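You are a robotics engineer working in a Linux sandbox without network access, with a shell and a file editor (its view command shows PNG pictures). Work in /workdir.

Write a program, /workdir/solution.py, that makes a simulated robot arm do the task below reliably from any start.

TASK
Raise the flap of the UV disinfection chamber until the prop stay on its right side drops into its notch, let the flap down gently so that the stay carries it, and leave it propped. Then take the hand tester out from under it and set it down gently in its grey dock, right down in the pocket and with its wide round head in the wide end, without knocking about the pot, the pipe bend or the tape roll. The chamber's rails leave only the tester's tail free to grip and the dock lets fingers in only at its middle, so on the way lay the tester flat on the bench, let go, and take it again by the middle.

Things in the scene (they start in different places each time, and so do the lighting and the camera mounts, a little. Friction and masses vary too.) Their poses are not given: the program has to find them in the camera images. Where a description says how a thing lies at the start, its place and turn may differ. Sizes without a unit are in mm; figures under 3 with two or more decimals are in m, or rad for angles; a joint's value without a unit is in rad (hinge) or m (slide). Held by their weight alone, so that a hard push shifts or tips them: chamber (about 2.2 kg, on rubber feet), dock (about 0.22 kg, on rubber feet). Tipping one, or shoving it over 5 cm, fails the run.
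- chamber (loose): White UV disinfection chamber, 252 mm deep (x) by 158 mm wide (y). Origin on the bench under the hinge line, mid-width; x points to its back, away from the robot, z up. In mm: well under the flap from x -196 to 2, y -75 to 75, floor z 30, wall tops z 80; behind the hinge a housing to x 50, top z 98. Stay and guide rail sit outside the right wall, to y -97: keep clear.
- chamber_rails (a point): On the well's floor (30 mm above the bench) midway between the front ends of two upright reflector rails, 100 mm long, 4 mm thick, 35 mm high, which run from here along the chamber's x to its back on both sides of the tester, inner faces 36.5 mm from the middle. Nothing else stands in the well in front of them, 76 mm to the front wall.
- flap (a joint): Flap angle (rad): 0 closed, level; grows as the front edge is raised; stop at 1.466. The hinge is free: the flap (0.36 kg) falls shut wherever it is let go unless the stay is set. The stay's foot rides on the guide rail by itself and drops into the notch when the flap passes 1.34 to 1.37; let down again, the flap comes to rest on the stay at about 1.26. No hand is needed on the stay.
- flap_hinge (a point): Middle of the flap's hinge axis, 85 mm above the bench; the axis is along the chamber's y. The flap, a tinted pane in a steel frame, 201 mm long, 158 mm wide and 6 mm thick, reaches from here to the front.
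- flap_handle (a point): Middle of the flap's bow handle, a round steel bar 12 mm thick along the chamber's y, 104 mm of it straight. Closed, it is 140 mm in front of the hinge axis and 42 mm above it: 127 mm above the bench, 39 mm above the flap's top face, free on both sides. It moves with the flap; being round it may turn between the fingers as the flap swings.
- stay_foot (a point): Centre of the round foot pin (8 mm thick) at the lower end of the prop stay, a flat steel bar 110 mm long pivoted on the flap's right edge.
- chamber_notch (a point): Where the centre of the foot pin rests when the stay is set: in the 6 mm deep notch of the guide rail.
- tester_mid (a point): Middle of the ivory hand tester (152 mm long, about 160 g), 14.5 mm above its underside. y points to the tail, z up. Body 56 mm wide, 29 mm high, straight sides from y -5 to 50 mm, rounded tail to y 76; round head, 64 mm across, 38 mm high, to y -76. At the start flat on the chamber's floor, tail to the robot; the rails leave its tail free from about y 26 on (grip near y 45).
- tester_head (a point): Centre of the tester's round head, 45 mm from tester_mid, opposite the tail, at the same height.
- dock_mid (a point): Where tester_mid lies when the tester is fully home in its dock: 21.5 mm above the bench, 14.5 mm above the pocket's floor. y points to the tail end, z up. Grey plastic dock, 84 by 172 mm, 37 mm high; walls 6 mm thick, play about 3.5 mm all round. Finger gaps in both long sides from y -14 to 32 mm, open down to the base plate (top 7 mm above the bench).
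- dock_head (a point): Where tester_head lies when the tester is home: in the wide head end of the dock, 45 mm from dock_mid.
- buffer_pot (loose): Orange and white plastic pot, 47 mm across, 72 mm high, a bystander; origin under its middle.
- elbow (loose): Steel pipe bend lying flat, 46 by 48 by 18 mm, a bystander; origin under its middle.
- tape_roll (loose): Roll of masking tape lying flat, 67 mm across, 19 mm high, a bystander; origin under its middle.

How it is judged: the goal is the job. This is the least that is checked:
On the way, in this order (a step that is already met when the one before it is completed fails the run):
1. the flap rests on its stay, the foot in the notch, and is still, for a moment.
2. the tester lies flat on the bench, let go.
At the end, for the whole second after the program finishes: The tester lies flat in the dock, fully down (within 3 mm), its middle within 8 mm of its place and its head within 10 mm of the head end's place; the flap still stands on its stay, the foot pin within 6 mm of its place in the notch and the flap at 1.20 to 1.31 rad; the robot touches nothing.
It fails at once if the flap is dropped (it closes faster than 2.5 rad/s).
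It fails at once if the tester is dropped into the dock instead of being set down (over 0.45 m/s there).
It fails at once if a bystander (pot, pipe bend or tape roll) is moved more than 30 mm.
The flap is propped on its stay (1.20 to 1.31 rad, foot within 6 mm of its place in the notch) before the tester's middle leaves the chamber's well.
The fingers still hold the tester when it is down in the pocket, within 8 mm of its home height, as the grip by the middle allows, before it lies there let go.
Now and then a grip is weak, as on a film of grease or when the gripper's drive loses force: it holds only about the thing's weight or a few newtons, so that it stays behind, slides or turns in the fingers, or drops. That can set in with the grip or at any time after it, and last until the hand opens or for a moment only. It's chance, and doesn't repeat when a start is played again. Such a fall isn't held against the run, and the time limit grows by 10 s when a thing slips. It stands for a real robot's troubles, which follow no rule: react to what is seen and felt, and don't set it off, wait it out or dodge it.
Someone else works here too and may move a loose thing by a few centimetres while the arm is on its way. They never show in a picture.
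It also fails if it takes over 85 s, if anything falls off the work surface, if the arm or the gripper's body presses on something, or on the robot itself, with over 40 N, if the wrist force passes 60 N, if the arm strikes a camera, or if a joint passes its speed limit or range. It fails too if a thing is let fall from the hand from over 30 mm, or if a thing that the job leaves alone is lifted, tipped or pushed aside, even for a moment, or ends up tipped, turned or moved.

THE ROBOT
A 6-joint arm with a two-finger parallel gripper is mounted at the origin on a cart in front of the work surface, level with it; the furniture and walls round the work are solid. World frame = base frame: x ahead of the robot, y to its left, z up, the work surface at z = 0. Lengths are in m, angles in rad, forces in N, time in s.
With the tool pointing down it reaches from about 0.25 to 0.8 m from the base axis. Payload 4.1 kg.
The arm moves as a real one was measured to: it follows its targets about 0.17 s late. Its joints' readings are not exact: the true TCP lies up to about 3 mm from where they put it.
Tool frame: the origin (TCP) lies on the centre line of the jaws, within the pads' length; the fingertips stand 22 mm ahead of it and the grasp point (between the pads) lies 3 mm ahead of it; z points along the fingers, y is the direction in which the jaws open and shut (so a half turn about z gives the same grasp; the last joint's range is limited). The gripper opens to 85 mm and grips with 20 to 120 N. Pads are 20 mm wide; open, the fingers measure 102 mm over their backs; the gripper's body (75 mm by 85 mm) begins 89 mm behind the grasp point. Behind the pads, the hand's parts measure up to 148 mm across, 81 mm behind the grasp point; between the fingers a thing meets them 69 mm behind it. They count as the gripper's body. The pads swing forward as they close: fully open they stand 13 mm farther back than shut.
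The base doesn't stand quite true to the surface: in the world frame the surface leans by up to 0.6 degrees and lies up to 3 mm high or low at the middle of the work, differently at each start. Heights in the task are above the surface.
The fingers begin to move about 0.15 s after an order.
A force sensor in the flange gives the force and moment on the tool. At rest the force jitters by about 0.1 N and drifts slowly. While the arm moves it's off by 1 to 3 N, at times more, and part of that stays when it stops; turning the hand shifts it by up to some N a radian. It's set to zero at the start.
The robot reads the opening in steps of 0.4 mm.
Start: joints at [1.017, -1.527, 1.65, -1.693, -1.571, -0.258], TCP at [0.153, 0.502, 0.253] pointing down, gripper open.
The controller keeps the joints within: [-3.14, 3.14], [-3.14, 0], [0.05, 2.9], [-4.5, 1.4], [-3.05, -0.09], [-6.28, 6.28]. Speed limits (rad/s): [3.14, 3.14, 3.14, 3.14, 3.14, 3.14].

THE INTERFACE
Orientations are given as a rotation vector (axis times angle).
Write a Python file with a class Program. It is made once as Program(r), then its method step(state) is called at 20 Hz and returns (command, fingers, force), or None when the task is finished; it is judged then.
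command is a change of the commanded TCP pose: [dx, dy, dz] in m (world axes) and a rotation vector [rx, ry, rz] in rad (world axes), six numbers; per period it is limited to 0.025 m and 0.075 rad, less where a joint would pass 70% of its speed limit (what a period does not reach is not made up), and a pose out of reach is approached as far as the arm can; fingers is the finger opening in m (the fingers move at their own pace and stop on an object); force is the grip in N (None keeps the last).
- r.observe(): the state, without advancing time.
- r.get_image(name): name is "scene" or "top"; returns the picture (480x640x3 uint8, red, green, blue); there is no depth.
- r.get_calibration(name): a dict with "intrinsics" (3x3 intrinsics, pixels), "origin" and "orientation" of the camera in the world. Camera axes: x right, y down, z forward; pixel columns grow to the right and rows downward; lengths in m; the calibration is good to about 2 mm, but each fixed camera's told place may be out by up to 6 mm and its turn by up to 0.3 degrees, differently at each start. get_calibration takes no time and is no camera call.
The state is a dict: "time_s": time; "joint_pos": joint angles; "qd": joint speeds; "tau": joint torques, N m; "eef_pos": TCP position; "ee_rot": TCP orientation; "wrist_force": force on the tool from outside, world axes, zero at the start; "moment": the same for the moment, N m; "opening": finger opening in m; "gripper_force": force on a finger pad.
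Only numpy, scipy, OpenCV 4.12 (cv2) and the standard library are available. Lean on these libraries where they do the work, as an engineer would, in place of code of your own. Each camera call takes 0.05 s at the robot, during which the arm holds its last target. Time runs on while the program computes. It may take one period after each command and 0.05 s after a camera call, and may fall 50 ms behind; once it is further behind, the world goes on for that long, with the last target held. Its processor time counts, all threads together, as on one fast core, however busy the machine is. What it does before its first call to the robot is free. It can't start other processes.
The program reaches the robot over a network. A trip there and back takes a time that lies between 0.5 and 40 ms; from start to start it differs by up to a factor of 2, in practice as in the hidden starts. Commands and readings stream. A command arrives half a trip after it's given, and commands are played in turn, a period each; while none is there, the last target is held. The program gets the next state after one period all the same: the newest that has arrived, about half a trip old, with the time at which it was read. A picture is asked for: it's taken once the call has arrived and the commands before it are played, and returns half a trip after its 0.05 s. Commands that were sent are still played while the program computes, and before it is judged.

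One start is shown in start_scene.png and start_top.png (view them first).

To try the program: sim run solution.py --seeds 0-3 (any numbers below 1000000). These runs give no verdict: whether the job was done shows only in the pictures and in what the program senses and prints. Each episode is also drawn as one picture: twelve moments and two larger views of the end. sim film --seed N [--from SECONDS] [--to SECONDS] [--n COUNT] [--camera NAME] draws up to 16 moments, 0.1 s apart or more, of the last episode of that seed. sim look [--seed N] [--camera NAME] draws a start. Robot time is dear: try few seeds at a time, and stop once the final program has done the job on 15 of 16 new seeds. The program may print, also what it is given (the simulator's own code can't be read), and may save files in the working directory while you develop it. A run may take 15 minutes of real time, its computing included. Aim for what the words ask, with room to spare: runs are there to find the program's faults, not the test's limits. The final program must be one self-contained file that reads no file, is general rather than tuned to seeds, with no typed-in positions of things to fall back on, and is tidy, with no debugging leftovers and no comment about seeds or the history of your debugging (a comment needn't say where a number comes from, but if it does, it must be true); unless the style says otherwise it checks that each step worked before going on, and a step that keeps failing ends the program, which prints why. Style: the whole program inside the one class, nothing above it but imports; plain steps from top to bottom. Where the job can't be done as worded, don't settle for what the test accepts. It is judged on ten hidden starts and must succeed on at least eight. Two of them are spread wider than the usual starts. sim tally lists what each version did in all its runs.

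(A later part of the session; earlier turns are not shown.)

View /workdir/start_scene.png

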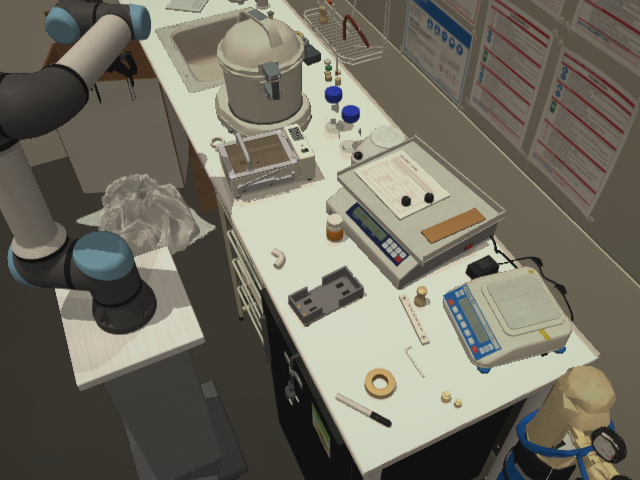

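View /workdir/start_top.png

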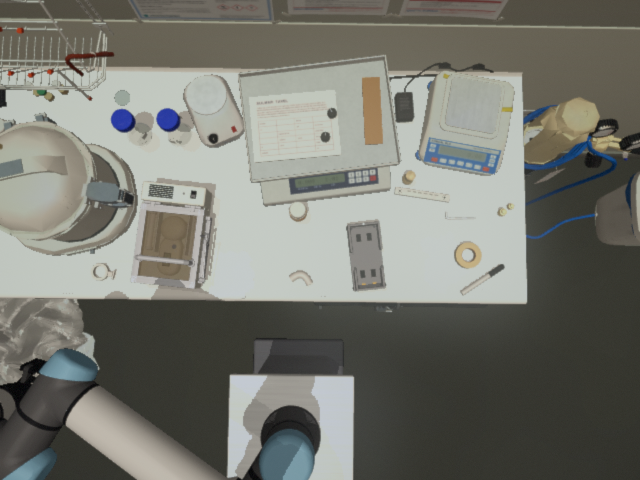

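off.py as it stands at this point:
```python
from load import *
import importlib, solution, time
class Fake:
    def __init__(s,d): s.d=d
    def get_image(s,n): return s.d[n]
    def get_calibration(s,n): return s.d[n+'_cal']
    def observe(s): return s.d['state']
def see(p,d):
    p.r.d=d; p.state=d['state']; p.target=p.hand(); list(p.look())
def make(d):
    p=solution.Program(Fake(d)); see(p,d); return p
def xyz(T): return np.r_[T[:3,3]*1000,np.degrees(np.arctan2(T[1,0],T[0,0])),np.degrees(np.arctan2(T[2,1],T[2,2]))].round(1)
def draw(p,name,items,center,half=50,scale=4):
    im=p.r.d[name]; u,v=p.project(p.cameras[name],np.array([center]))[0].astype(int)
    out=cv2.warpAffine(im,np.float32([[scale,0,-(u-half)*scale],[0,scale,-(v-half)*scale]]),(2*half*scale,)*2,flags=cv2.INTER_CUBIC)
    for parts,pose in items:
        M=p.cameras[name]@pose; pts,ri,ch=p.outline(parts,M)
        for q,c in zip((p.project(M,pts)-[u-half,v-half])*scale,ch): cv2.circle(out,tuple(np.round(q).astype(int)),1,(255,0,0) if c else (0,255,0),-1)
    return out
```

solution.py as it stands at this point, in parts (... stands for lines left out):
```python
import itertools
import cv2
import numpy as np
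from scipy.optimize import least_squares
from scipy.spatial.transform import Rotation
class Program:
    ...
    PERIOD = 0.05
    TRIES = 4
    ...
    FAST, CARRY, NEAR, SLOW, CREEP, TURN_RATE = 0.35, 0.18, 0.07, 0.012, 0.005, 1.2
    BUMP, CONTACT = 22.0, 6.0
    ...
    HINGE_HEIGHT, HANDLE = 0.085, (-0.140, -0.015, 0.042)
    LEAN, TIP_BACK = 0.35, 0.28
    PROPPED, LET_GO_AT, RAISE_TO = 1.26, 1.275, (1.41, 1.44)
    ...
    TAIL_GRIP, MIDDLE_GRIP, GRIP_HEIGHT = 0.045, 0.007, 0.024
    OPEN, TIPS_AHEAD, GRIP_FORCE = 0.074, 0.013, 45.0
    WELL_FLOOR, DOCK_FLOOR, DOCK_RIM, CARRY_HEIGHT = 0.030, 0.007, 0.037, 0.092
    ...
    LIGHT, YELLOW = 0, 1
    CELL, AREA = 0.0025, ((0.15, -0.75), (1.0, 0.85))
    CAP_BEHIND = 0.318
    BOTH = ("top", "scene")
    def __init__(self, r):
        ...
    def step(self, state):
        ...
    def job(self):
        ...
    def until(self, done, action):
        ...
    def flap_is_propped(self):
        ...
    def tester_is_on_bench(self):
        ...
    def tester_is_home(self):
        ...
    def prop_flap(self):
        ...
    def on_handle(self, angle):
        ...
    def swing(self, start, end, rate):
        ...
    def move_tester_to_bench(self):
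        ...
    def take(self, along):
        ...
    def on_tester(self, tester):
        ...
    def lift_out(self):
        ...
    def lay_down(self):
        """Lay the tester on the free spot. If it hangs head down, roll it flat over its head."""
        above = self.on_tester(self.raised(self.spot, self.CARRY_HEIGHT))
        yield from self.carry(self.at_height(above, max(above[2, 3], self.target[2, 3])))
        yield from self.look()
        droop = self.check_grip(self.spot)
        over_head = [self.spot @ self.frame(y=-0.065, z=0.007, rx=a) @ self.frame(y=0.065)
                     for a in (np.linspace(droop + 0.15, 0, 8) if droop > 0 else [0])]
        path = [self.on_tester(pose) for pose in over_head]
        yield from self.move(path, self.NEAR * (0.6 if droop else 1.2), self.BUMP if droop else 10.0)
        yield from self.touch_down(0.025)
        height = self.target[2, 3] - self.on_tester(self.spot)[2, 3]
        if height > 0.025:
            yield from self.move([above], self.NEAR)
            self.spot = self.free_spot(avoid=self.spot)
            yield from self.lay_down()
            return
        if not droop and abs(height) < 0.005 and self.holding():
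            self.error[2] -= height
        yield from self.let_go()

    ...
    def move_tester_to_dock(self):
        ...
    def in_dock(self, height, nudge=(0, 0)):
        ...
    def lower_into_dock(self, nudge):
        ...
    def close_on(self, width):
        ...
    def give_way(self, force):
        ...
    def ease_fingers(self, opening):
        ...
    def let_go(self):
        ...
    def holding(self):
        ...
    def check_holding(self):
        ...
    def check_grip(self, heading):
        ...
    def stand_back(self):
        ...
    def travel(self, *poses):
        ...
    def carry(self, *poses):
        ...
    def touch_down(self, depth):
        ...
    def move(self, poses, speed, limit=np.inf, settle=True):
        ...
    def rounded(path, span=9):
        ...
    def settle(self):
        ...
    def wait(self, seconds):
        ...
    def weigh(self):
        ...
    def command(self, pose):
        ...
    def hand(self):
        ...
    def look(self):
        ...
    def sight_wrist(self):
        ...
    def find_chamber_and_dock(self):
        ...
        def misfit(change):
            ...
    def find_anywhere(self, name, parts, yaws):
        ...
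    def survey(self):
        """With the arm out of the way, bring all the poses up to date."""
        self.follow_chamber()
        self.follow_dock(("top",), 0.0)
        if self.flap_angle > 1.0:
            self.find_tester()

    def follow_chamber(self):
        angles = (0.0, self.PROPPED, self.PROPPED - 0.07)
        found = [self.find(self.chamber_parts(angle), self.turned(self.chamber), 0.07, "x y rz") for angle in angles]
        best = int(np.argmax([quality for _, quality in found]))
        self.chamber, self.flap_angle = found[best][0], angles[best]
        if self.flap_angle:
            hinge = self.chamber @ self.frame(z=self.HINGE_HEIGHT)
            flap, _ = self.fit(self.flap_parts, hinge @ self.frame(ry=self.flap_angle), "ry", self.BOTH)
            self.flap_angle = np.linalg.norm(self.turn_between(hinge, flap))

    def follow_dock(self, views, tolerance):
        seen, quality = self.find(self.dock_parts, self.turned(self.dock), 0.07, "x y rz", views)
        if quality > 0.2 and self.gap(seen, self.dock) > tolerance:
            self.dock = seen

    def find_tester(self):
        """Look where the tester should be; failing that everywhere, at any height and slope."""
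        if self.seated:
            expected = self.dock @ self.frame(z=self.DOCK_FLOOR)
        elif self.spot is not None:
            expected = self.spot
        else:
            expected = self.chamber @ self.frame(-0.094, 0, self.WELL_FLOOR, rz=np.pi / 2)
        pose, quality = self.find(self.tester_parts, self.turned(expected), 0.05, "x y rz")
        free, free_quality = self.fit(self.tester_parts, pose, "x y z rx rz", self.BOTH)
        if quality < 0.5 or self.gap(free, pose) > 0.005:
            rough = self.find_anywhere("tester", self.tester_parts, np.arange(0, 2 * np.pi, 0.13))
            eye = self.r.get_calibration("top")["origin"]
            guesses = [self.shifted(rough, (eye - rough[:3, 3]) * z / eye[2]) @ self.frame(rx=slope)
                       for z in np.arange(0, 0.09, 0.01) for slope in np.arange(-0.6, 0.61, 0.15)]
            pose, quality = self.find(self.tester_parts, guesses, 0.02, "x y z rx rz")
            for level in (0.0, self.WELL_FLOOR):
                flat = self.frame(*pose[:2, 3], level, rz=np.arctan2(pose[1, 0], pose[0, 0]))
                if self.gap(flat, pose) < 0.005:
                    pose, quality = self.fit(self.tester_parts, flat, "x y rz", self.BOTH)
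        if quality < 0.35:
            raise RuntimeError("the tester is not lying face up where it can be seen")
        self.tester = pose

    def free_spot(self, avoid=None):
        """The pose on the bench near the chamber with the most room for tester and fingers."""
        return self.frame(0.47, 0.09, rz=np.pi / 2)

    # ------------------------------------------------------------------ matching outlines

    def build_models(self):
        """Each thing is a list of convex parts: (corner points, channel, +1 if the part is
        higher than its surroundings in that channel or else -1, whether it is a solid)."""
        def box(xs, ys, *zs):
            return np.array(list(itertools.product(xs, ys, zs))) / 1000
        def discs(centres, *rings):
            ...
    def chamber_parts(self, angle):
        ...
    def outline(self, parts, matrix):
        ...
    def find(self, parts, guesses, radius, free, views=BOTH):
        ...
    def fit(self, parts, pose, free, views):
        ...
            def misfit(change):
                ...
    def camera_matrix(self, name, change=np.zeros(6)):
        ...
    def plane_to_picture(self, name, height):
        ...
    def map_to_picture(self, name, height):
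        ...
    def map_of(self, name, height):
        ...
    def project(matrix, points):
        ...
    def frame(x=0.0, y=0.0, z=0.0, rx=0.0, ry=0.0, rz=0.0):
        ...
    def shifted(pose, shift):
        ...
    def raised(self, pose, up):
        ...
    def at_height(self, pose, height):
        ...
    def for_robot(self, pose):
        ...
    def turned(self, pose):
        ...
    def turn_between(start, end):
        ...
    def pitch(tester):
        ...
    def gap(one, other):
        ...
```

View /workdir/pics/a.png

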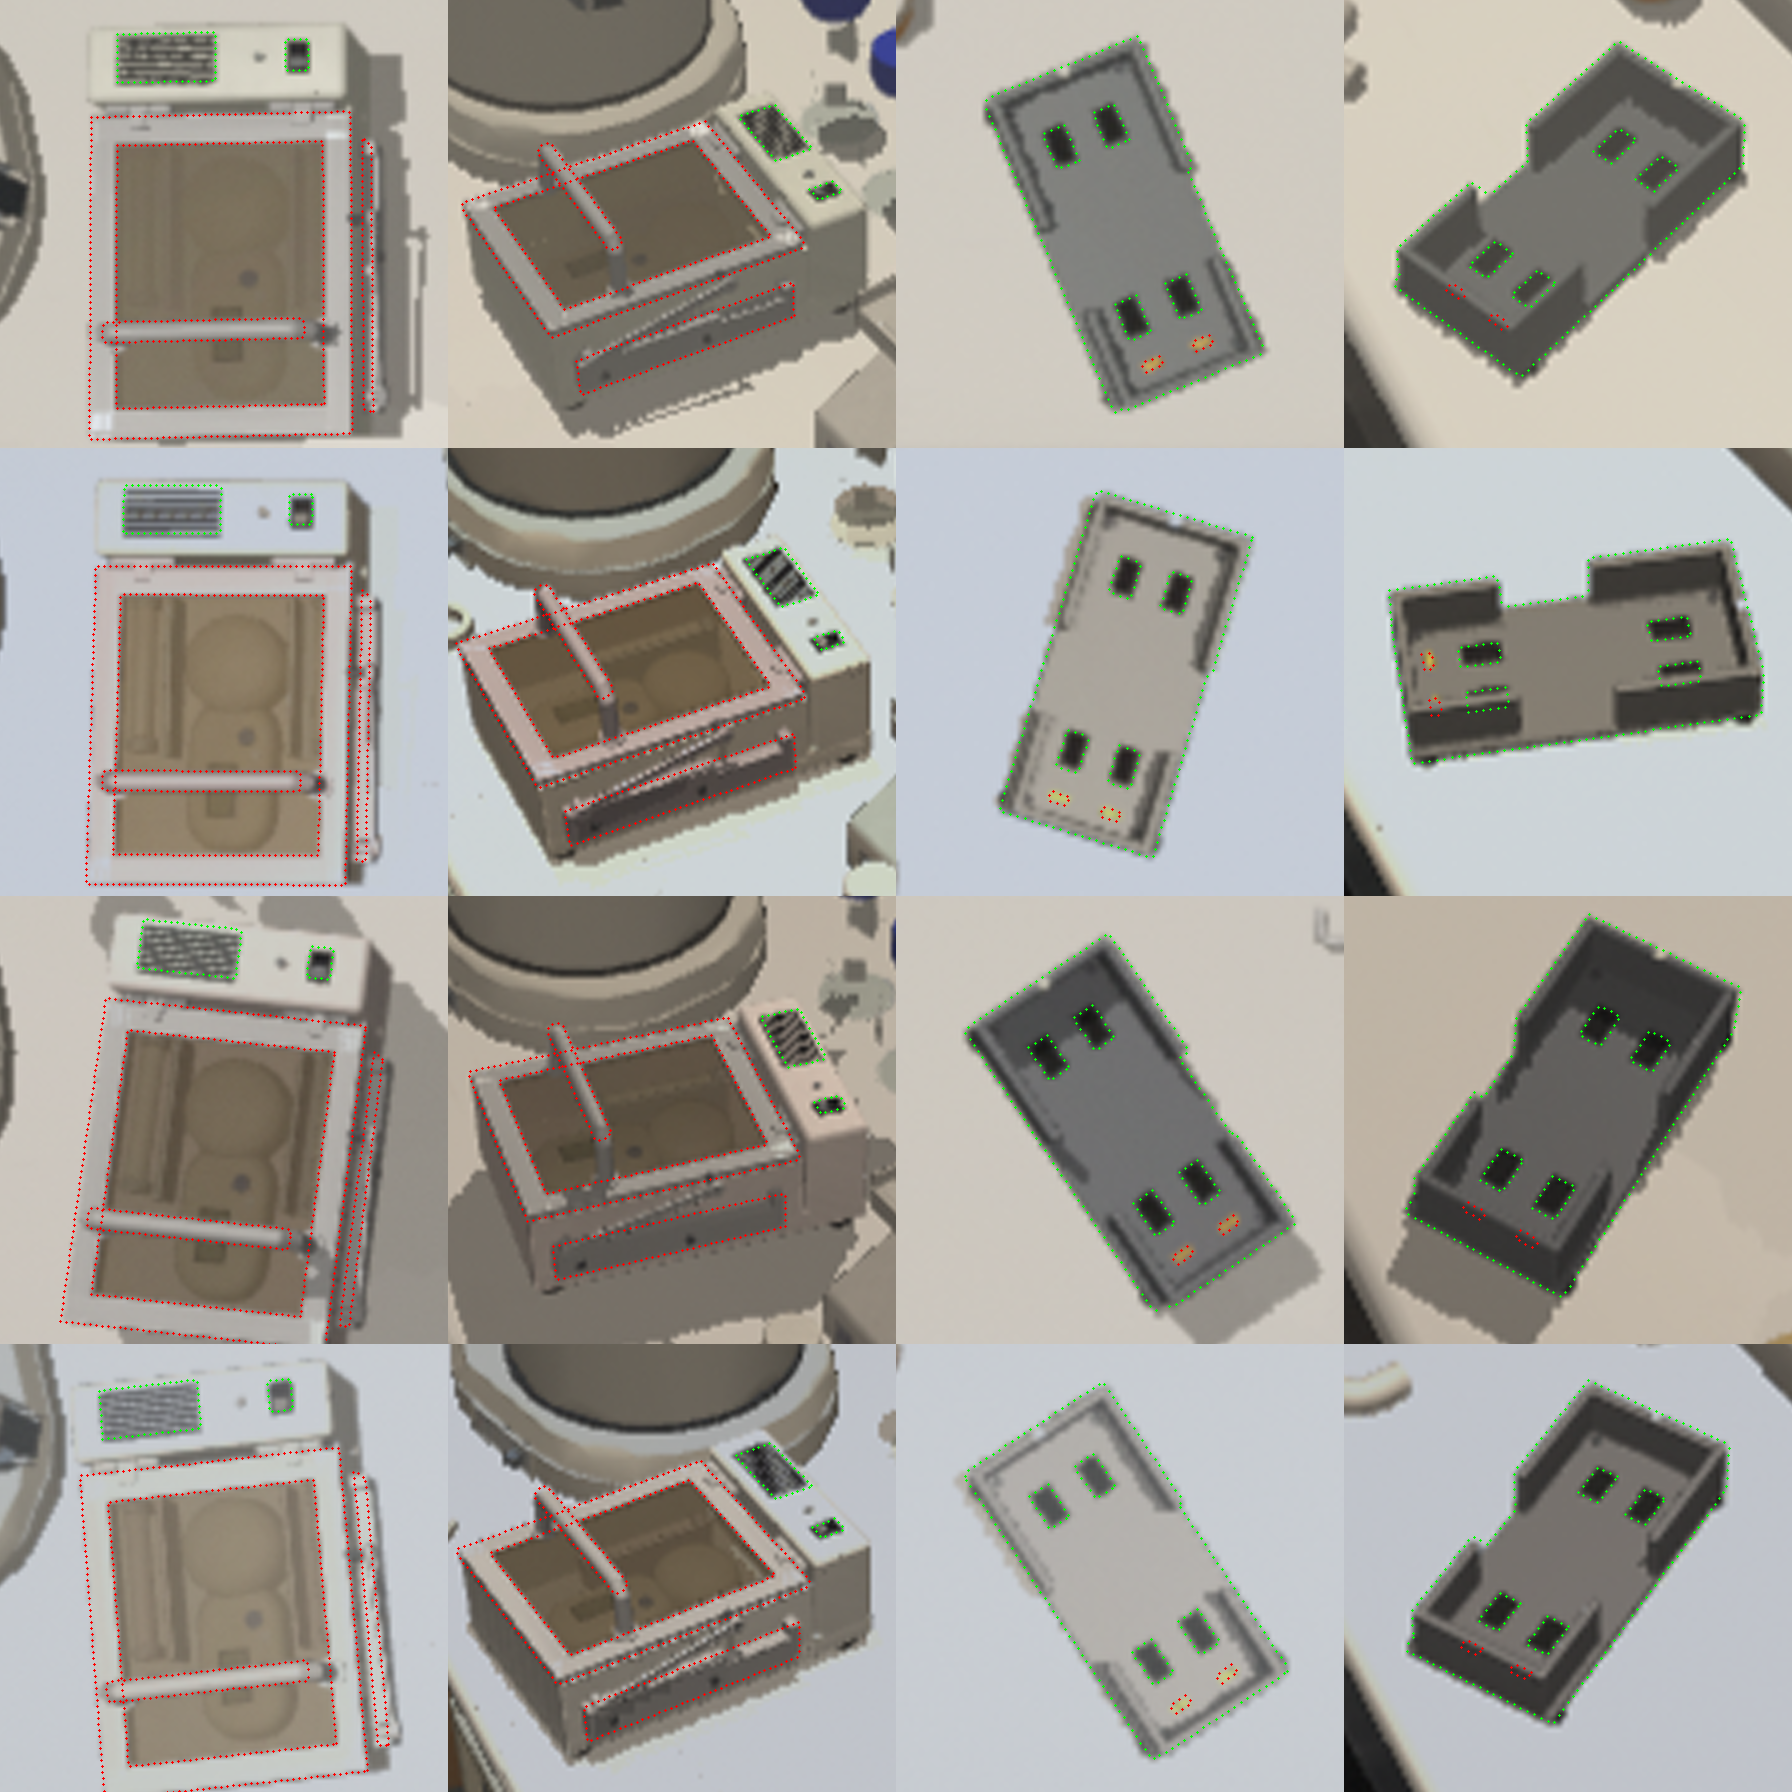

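```bash
cd /workdir; cat > t8.py <<'E'
from off import *
np.set_printoptions(suppress=True)
cv2.setNumThreads(1)
ims=[]
for fn in('logs/ex_0.3994.pkl','logs/ex_0.3710.pkl'):
  L,P=readlog(fn); p=make(P[0]); p.find_chamber_and_dock(); print(xyz(p.chamber))
  for d in P[1:]:
    see(p,d); tag=d['tag']; t=time.process_time(); p.follow_chamber(); t=time.process_time()-t
    print(tag,xyz(p.chamber),round(p.flap_angle,3),(p.error*1000).round(1),round(t,2),end=' ')
    if tag in('low','front'): ims+=[draw(p,c,[(p.chamber_parts(p.flap_angle),p.chamber)],(p.chamber@[-.07,0,.13,1])[:3],75,3) for c in p.BOTH]
    t=time.process_time()
    if tag=='aside': p.spot=p.frame(.465,.09,rz=np.pi/2)
    if tag in('front','aside'):
        p.find_tester(); print('T',xyz(p.tester),xyz(np.linalg.inv(p.chamber)@p.tester),[ (xyz(a),round(q,2)) for a,q in (p.fit(p.tester_parts,p.tester,'x y z rx rz',p.BOTH),)],end='')
        ims+=[draw(p,c,[(p.tester_parts,p.tester)],p.tester[:3,3],45,5) for c in p.BOTH]
    if tag=='hover2': s,q=p.find(p.tester_parts,p.turned(p.tester),.06,'x y rz'); print('H',xyz(s),q,end='')
    if tag in('out','over','near'):
        p.grip=np.array([0,.02,.035,1.]); print('G',p.check_grip(p.tester),p.grip.round(4),end='')
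    print(round(time.process_time()-t,2))
save('a',grid(ims,4))
E
OMP_NUM_THREADS=1 python3 t8.py
cat > t9.py <<'E'
from off import *
def obst(p):
    light,yellow=cv2.split(cv2.GaussianBlur(p.map_of('top',0.0),(0,0),0.6))
    disc=lambda n: cv2.getStructuringElement(cv2.MORPH_ELLIPSE,(n,n))
    th=cv2.morphologyEx(yellow,cv2.MORPH_TOPHAT,disc(13)); bh=cv2.morphologyEx(light,cv2.MORPH_BLACKHAT,disc(13))
    line=cv2.morphologyEx(light,cv2.MORPH_BLACKHAT,disc(5))
    o=np.dstack([np.clip(th*1200,0,255),np.clip(bh*600,0,255),np.clip(line*1200,0,255)]).astype(np.uint8)
    return o[80:470,60:230].transpose(1,0,2)[::-1,::-1]
ims=[obst(make(load(k))) for k in range(16)]
for fn in('logs/ex_0.3994.pkl','logs/ex_0.3710.pkl'):
  L,P=readlog(fn); ims+=[obst(make(d)) for d in P if d['tag'] in('front','aside')]
save('b',cv2.resize(grid(ims,4),None,fx=1.2,fy=1.2))
E
python3 t9.py
```

View /workdir/pics/a.png

View /workdir/pics/b.png

```text
[646.9 281.    0.    1.4   0. ]
hover [646.8 281.    0.    1.3   0. ] 0.0 [4.8 2.3 0. ] 0.28 0.0
at [646.8 280.9   0.    1.4   0. ] 0.0 [4.7 2.6 0. ] 0.29 0.0
closed [647.9 281.1   0.    1.3   0. ] 0.0 [4.6 2.6 0. ] 0.27 0.0
top [645.8 281.5   0.    0.6   0. ] 1.181 [4.6 2.6 0. ] 0.29 0.0
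low [649.3 282.6   0.    1.2   0. ] 1.264 [4.6 2.6 0. ] 0.29 0.0
front [647.1 281.8   0.    1.    0. ] 1.261 [5.  2.2 0. ] 0.31 T [547.8 278.   30.   93.5   0. ] [-99.3  -2.   30.   92.5   0. ] [(array([547.2, 277.3,  31.7,  93.9,   0.8]), np.float64(0.81))]0.09
hover2 [647.1 281.7   0.    1.1   0. ] 1.261 [5.8 2.2 0. ] 0.29 H [547.5 277.9  30.   93.3   0. ] 0.58015267175572520.06
at2 [647.1 281.7   0.    1.1   0. ] 1.261 [5.1 1.6 0. ] 0.29 0.0
lift [647.1 281.9   0.    1.1   0. ] 1.261 [5.4 1.9 0. ] 0.29 0.0
lift2 [647.1 281.7   0.    1.1   0. ] 1.261 [5.2 1.9 0. ] 0.31 0.0
out [647.1 281.8   0.    1.    0. ] 1.261 [5. 2. 0.] 0.3 G 0.0 [0.     0.0455 0.0343 1.    ]0.06
over [647.1 281.7   0.    1.    0. ] 1.261 [3.7 0.7 0. ] 0.28 G 0.0 [0.     0.0457 0.0354 1.    ]0.06
near [647.1 281.7   0.    1.1   0. ] 1.261 [3.7 0.1 0. ] 0.28 G 0.0 [0.     0.0451 0.0365 1.    ]0.06
laid [647.1 281.7   0.    1.1   0. ] 1.261 [ 3.7 -0.   0. ] 0.29 0.0
above [647.1 281.7   0.    1.1   0. ] 1.261 [3.8 0.7 0. ] 0.3 0.0
aside [647.2 281.7   0.    1.1   0. ] 1.261 [4.6 2.2 0. ] 0.31 T [465.9  89.7   0.   90.8   0. ] [-184.8 -188.6    0.    89.7    0. ] [(array([465.7,  89.6,   0.2,  90.9,   0.3]), np.float64(0.98))]0.1
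[613.  249.3   0.   -5.5   0. ]
hover [612.6 248.9   0.   -5.3   0. ] 0.0 [-6.7  1.1  0. ] 0.3 0.0
at [612.5 249.    0.   -5.4   0. ] 0.0 [-6.9  1.1  0. ] 0.31 0.0
closed [608.7 248.8   0.   -5.5   0. ] 0.0 [-6.9  1.3  0. ] 0.29 0.0
top [608.9 250.5   0.   -5.7   0. ] 1.207 [-6.9  1.3  0. ] 0.3 0.0
low [607.1 250.2   0.   -5.7   0. ] 1.26 [-6.9  1.3  0. ] 0.3 0.0
front [607.1 250.1   0.   -5.8   0. ] 1.261 [-6.9 -0.   0. ] 0.32 T [507.1 258.5  30.   86.2   0. ] [-100.3   -1.7   30.    92.     0. ] [(array([505.9, 258.1,  31.1,  87.6,   2.4]), np.float64(0.72))]0.1
hover2 [607.1 249.8   0.   -5.6   0. ] 1.26 [-6.9 -0.3  0. ] 0.33 H [506.5 258.8  30.   85.5   0. ] 0.56390977443609020.07
at2 [607.1 249.9   0.   -5.6   0. ] 1.26 [-7.2 -0.6  0. ] 0.33 0.0
lift [607.  249.5   0.   -5.6   0. ] 1.261 [-7.1 -0.5  0. ] 0.31 0.0
lift2 [606.7 250.1   0.   -5.8   0. ] 1.261 [-6.9 -0.2  0. ] 0.33 0.0
out [606.7 250.1   0.   -5.8   0. ] 1.261 [-7.  -0.3  0. ] 0.33 G 0.0 [0.    0.043 0.029 1.   ]0.07
over [606.6 249.7   0.   -5.6   0. ] 1.261 [-7.2 -1.   0. ] 0.33 G 0.0 [0.     0.0444 0.0332 1.    ]0.07
near [606.6 249.5   0.   -5.6   0. ] 1.261 [-7.6 -1.2  0. ] 0.34 G 0.0 [0.     0.0436 0.0335 1.    ]0.07
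laid [606.7 250.    0.   -5.8   0. ] 1.261 [-7.7 -1.   0. ] 0.33 0.0
above [606.5 249.4   0.   -5.5   0. ] 1.261 [-7.3 -0.9  0. ] 0.32 0.0
aside [606.7 249.9   0.   -5.8   0. ] 1.261 [-6.3 -0.3  0. ] 0.32 T [452.   88.1   0.   92.5   0. ] [-137.4 -176.7    0.    98.3    0. ] [(array([451.5,  87.8,   0.6,  93.1,   1.2]), np.float64(0.91))]0.09
```

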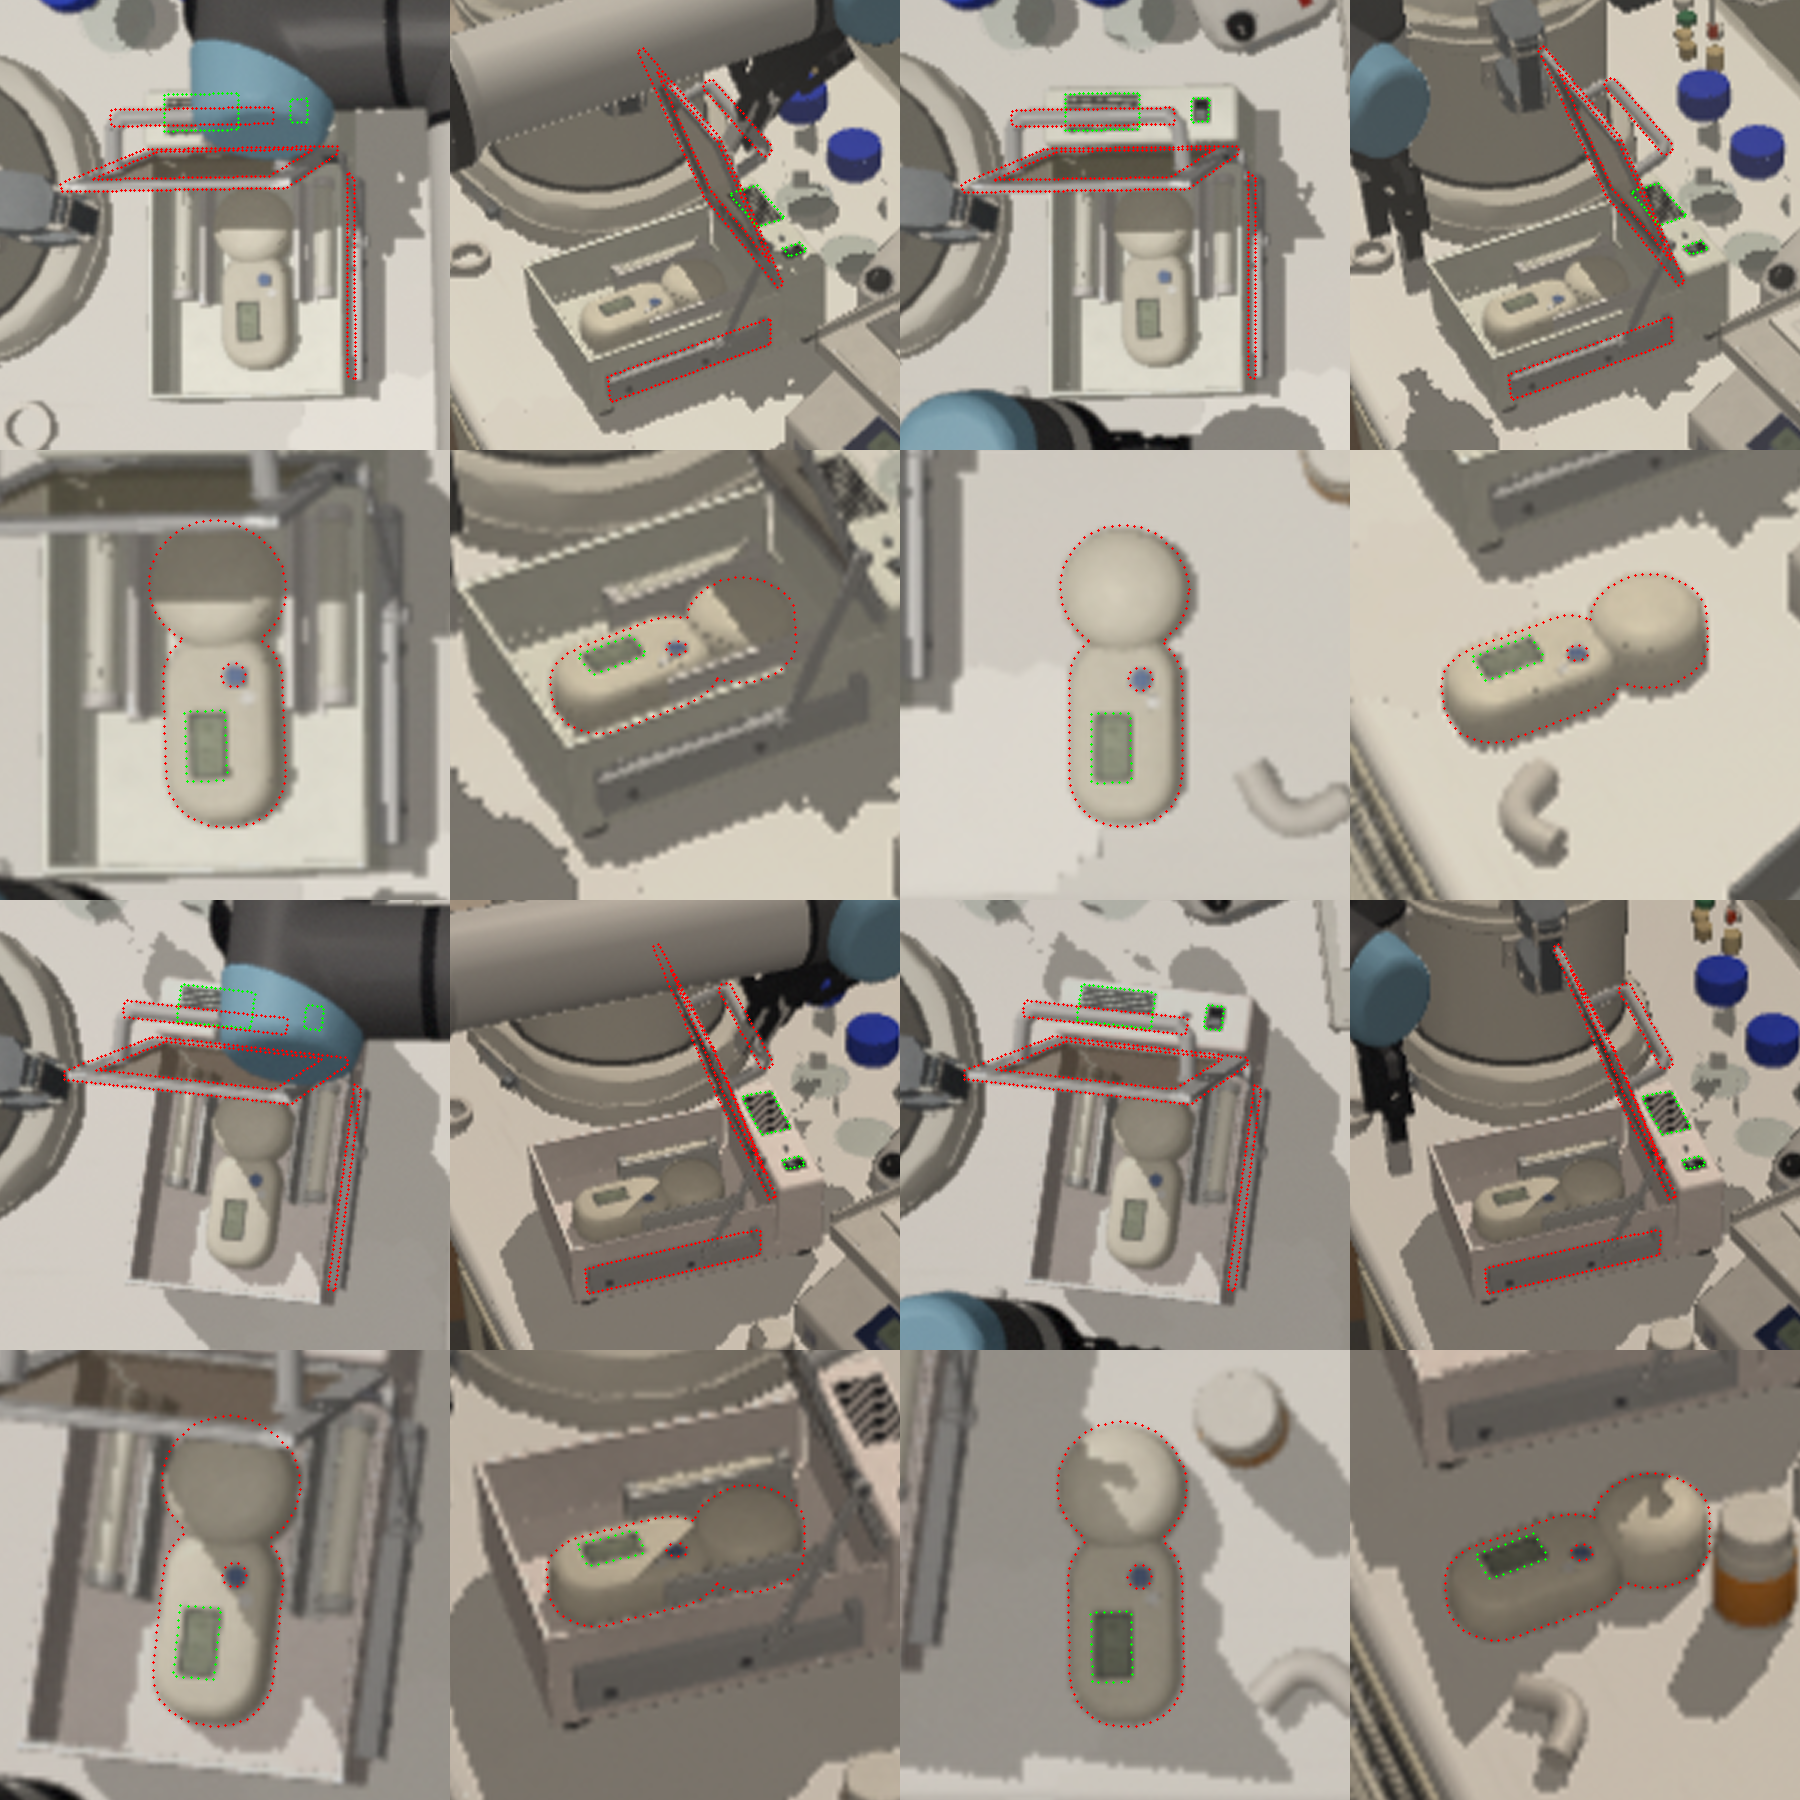

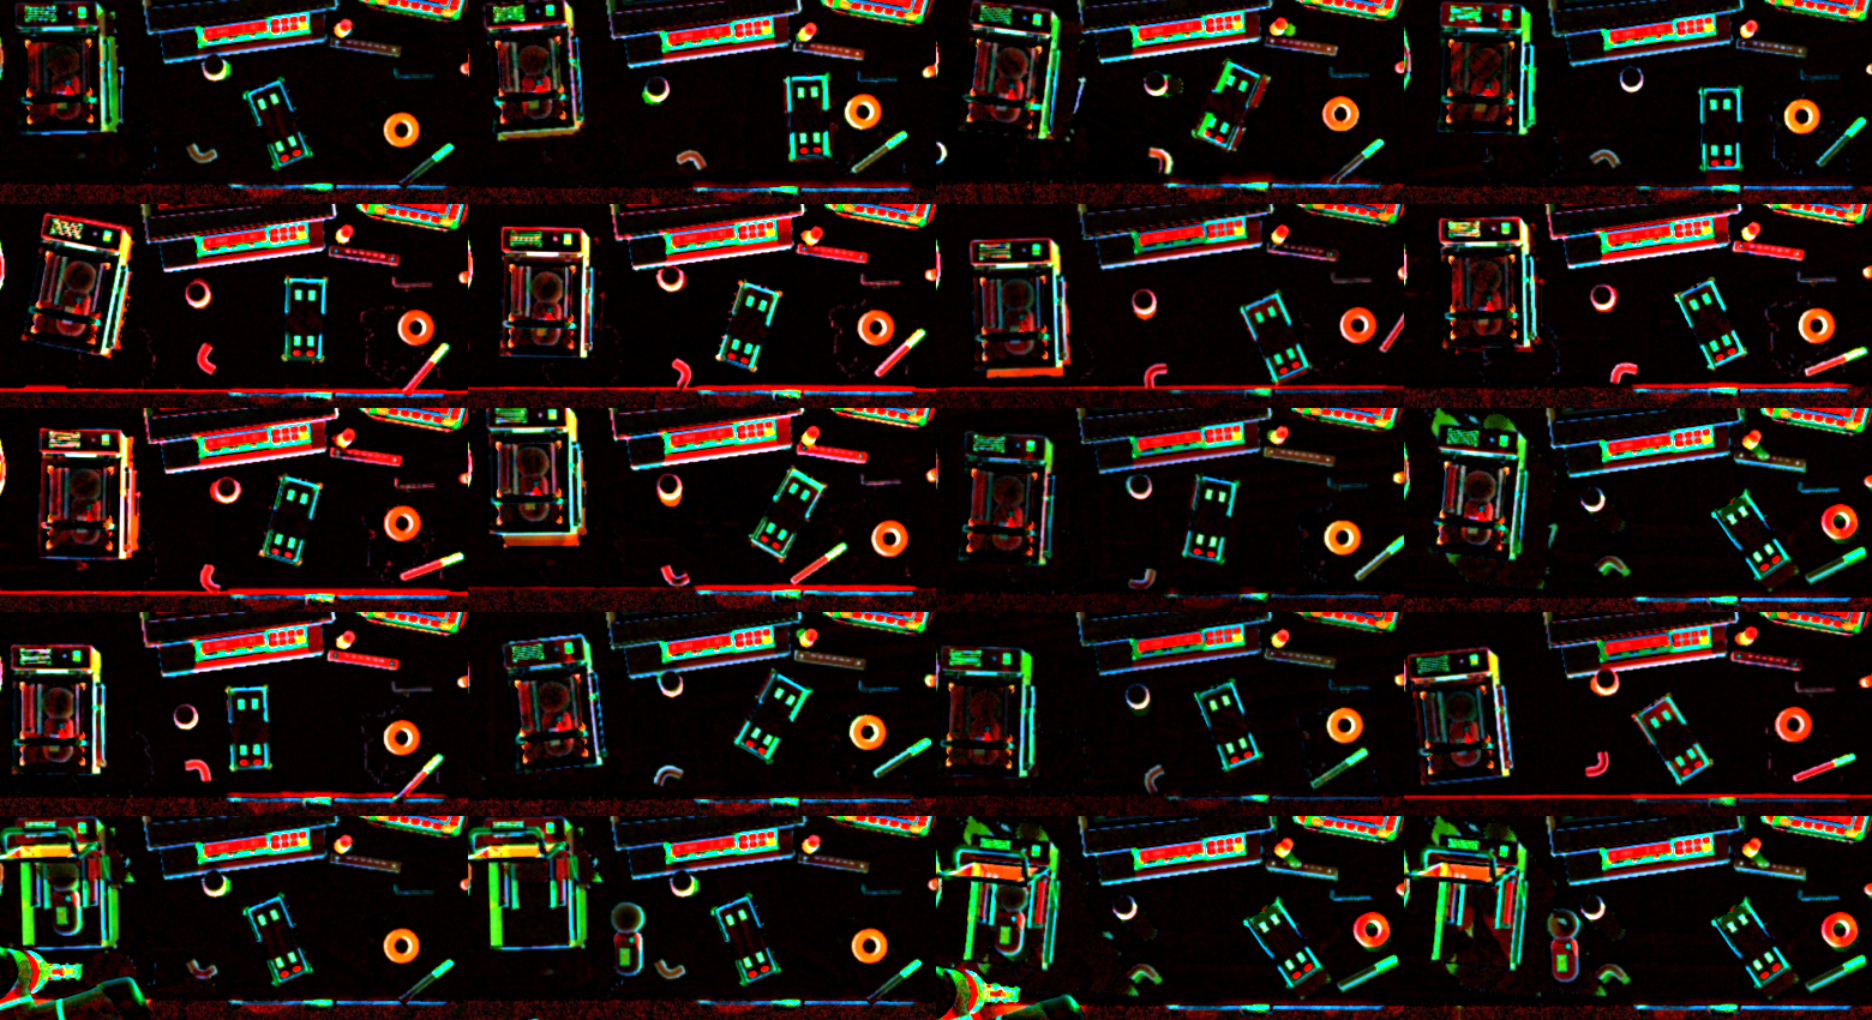

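```bash
cd /workdir; python3 - <<'E'
s=open('solution.py').read()
a=s.index('    def follow_chamber(self):'); b=s.index('    def follow_dock(')
s=s[:a]+'''    def follow_chamber(self):
        """Find the chamber near where it was, and the flap's angle against its housing."""
        angles = (0.0, self.PROPPED, self.PROPPED - 0.07)
        found = [self.find(self.chamber_parts(angle), self.turned(self.chamber), 0.07, "x y rz") for angle in angles]
        best = int(np.argmax([quality for _, quality in found]))
        self.chamber, self.flap_angle = found[best][0], angles[best]
        if self.flap_angle:
            housing, _ = self.fit(self.housing_parts, self.chamber, "x y", self.BOTH)
            hinge = housing @ self.frame(z=self.HINGE_HEIGHT)
            flap, _ = self.fit(self.flap_parts, hinge @ self.frame(ry=self.flap_angle), "ry", self.BOTH)
            self.flap_angle = np.linalg.norm(self.turn_between(hinge, flap))

'''+s[b:]
a=s.index('    def free_spot('); b=s.index('    # ------------------------------------------------------------------ matching')
s=s[:a]+'''    def free_spot(self):
        """The pose on the bench, near the chamber, with the most room for tester and hand."""
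        def disc(size):
            return cv2.getStructuringElement(cv2.MORPH_ELLIPSE, (size, size))

        def cells(points):
            return np.round((points[..., :2] - self.AREA[0]) / self.CELL).astype(np.int32)

        def cover(mask, pose, xs, ys):
            corners = np.array([pose @ [x, y, 0, 1] for x in xs for y in ys])
            cv2.fillConvexPoly(mask, cv2.convexHull(cells(corners)), 1)

        # Things show as yellow patches or thin dark lines; beyond the bench it is dark.
        light, yellow = cv2.split(cv2.GaussianBlur(self.map_of("top", 0.0), (0, 0), 0.6))
        patches = cv2.morphologyEx(yellow, cv2.MORPH_TOPHAT, disc(13))
        lines = cv2.morphologyEx(light, cv2.MORPH_BLACKHAT, disc(5))
        marks = (patches > 0.06) | (lines > 0.08) | (light < np.percentile(light, 90) - 0.9)
        _, labels, stats, _ = cv2.connectedComponentsWithStats(marks.astype(np.uint8))
        low = (marks & (stats[labels, cv2.CC_STAT_AREA] > 14)).astype(np.uint8)
        tall = low & cv2.dilate((patches > 0.35).astype(np.uint8), disc(25))  # the orange pot
        cover(tall, self.chamber, (-0.202, 0.05), (-0.097, 0.08))
        cover(low, self.dock, (-0.042, 0.042), (-0.086, 0.086))
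        room = {name: cv2.distanceTransform(1 - mask, cv2.DIST_L2, 5) * self.CELL
                for name, mask in (("low", low | tall), ("tall", tall))}

        # Circles (x, y, radius) that cover the tester, the fingertips and the knuckles.
        circles = [("low", 0, -0.045, 0.032)] + [("low", 0, y, 0.028) for y in (-0.01, 0.02, 0.05)]
        for side, along in itertools.product((-1, 1), (self.TAIL_GRIP, self.MIDDLE_GRIP)):
            circles += [("low", side * 0.036, along, 0.014), ("tall", side * 0.052, along, 0.02)]
        well = (self.chamber @ [-0.13, 0, 0, 1])[:2]
        grid = np.mgrid[-0.09:0.09:0.005, -0.35:0.25:0.005].reshape(2, -1).T + (well + self.dock[:2, 3]) / 2
        options = []
        for turn in np.arange(-6, 7) * 0.15:
            axes = self.frame(rz=np.pi / 2 + turn)[:2, :2]
            clear = np.min([room[name][tuple(cells(grid + axes @ [x, y]).T[::-1])] - radius
                            for name, x, y, radius in circles], axis=0)
            worth = np.minimum(clear, 0.03) - 0.05 * np.linalg.norm(grid - well, axis=1) - 0.004 * abs(turn)
            best = worth.argmax()
            options.append((worth[best], clear[best], *grid[best], turn))
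        _, clear, x, y, turn = max(options)
        if clear < 0.003:
            raise RuntimeError("there is no free place on the bench for the tester")
        return self.frame(x, y, rz=np.pi / 2 + turn)

'''+s[b:]
s=s.replace("self.frame(-0.094, 0,","self.frame(-0.097, 0,")
s=s.replace('''        if height > 0.025:
            yield from self.move([above], self.NEAR)
            self.spot = self.free_spot(avoid=self.spot)
            yield from self.lay_down()
            return
''','')
open('solution.py','w').write(s)
E
cat > t10.py <<'E'
from off import *
def showspot(p,spot,src):
    im=p.r.d['top'].copy(); M=p.cameras['top']@spot
    for q in p.project(M,p.outline(p.tester_parts,M)[0]): im[int(q[1]),int(q[0])]=(255,0,0)
    return im[160:310,110:480]
ims=[]
for k in range(16):
    p=make(load(k)); p.find_chamber_and_dock(); t=time.time(); s=p.free_spot(); print(k,xyz(s),time.time()-t); ims.append(showspot(p,s,k))
for fn in('logs/ex_0.3994.pkl','logs/ex_0.3710.pkl'):
  L,P=readlog(fn); p=make(P[0]); p.find_chamber_and_dock()
  for d in P:
    if d['tag'] in('low','front','aside'):
        see(p,d); p.follow_chamber(); print(d['tag'],p.flap_angle)
        if d['tag']=='front': ims.append(showspot(p,p.free_spot(),0))
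save('a',cv2.resize(grid(ims,3),None,fx=1.5,fy=1.5))
E
python3 t10.py
```

View /workdir/pics/a.png

```text
0 [500.8  91.6   0.  115.8   0. ] 0.02123570442199707
1 [445.8  87.6   0.  115.8   0. ] 0.020189285278320312
2 [451.9  65.5   0.   90.    0. ] 0.01768636703491211
3 [500.1  60.    0.  133.    0. ] 0.0179293155670166
4 [463.4  96.    0.  115.8   0. ] 0.017799854278564453
5 [476.6  60.2   0.  115.8   0. ] 0.017641305923461914
6 [ 469.7 -121.3    0.    90.     0. ] 0.018556833267211914
7 [433.9  62.5   0.  124.4   0. ] 0.018192291259765625
8 [484.8  38.6   0.   90.    0. ] 0.016538381576538086
9 [461.8  92.6   0.  115.8   0. ] 0.017649412155151367
10 [456.6  64.4   0.   90.    0. ] 0.017200708389282227
11 [490.6 -83.4   0.   90.    0. ] 0.01855778694152832
12 [433.  103.9   0.   90.    0. ] 0.018761634826660156
13 [489.3  49.1   0.  115.8   0. ] 0.019135713577270508
14 [455.6 106.3   0.   90.    0. ] 0.018769025802612305
15 [496.   99.    0.  115.8   0. ] 0.02161240577697754
low 1.279171934500904
front 1.2649020127701465
aside 1.2645133226450314
low 1.2632484896909213
front 1.2653132630987747
aside 1.266350431769189
```

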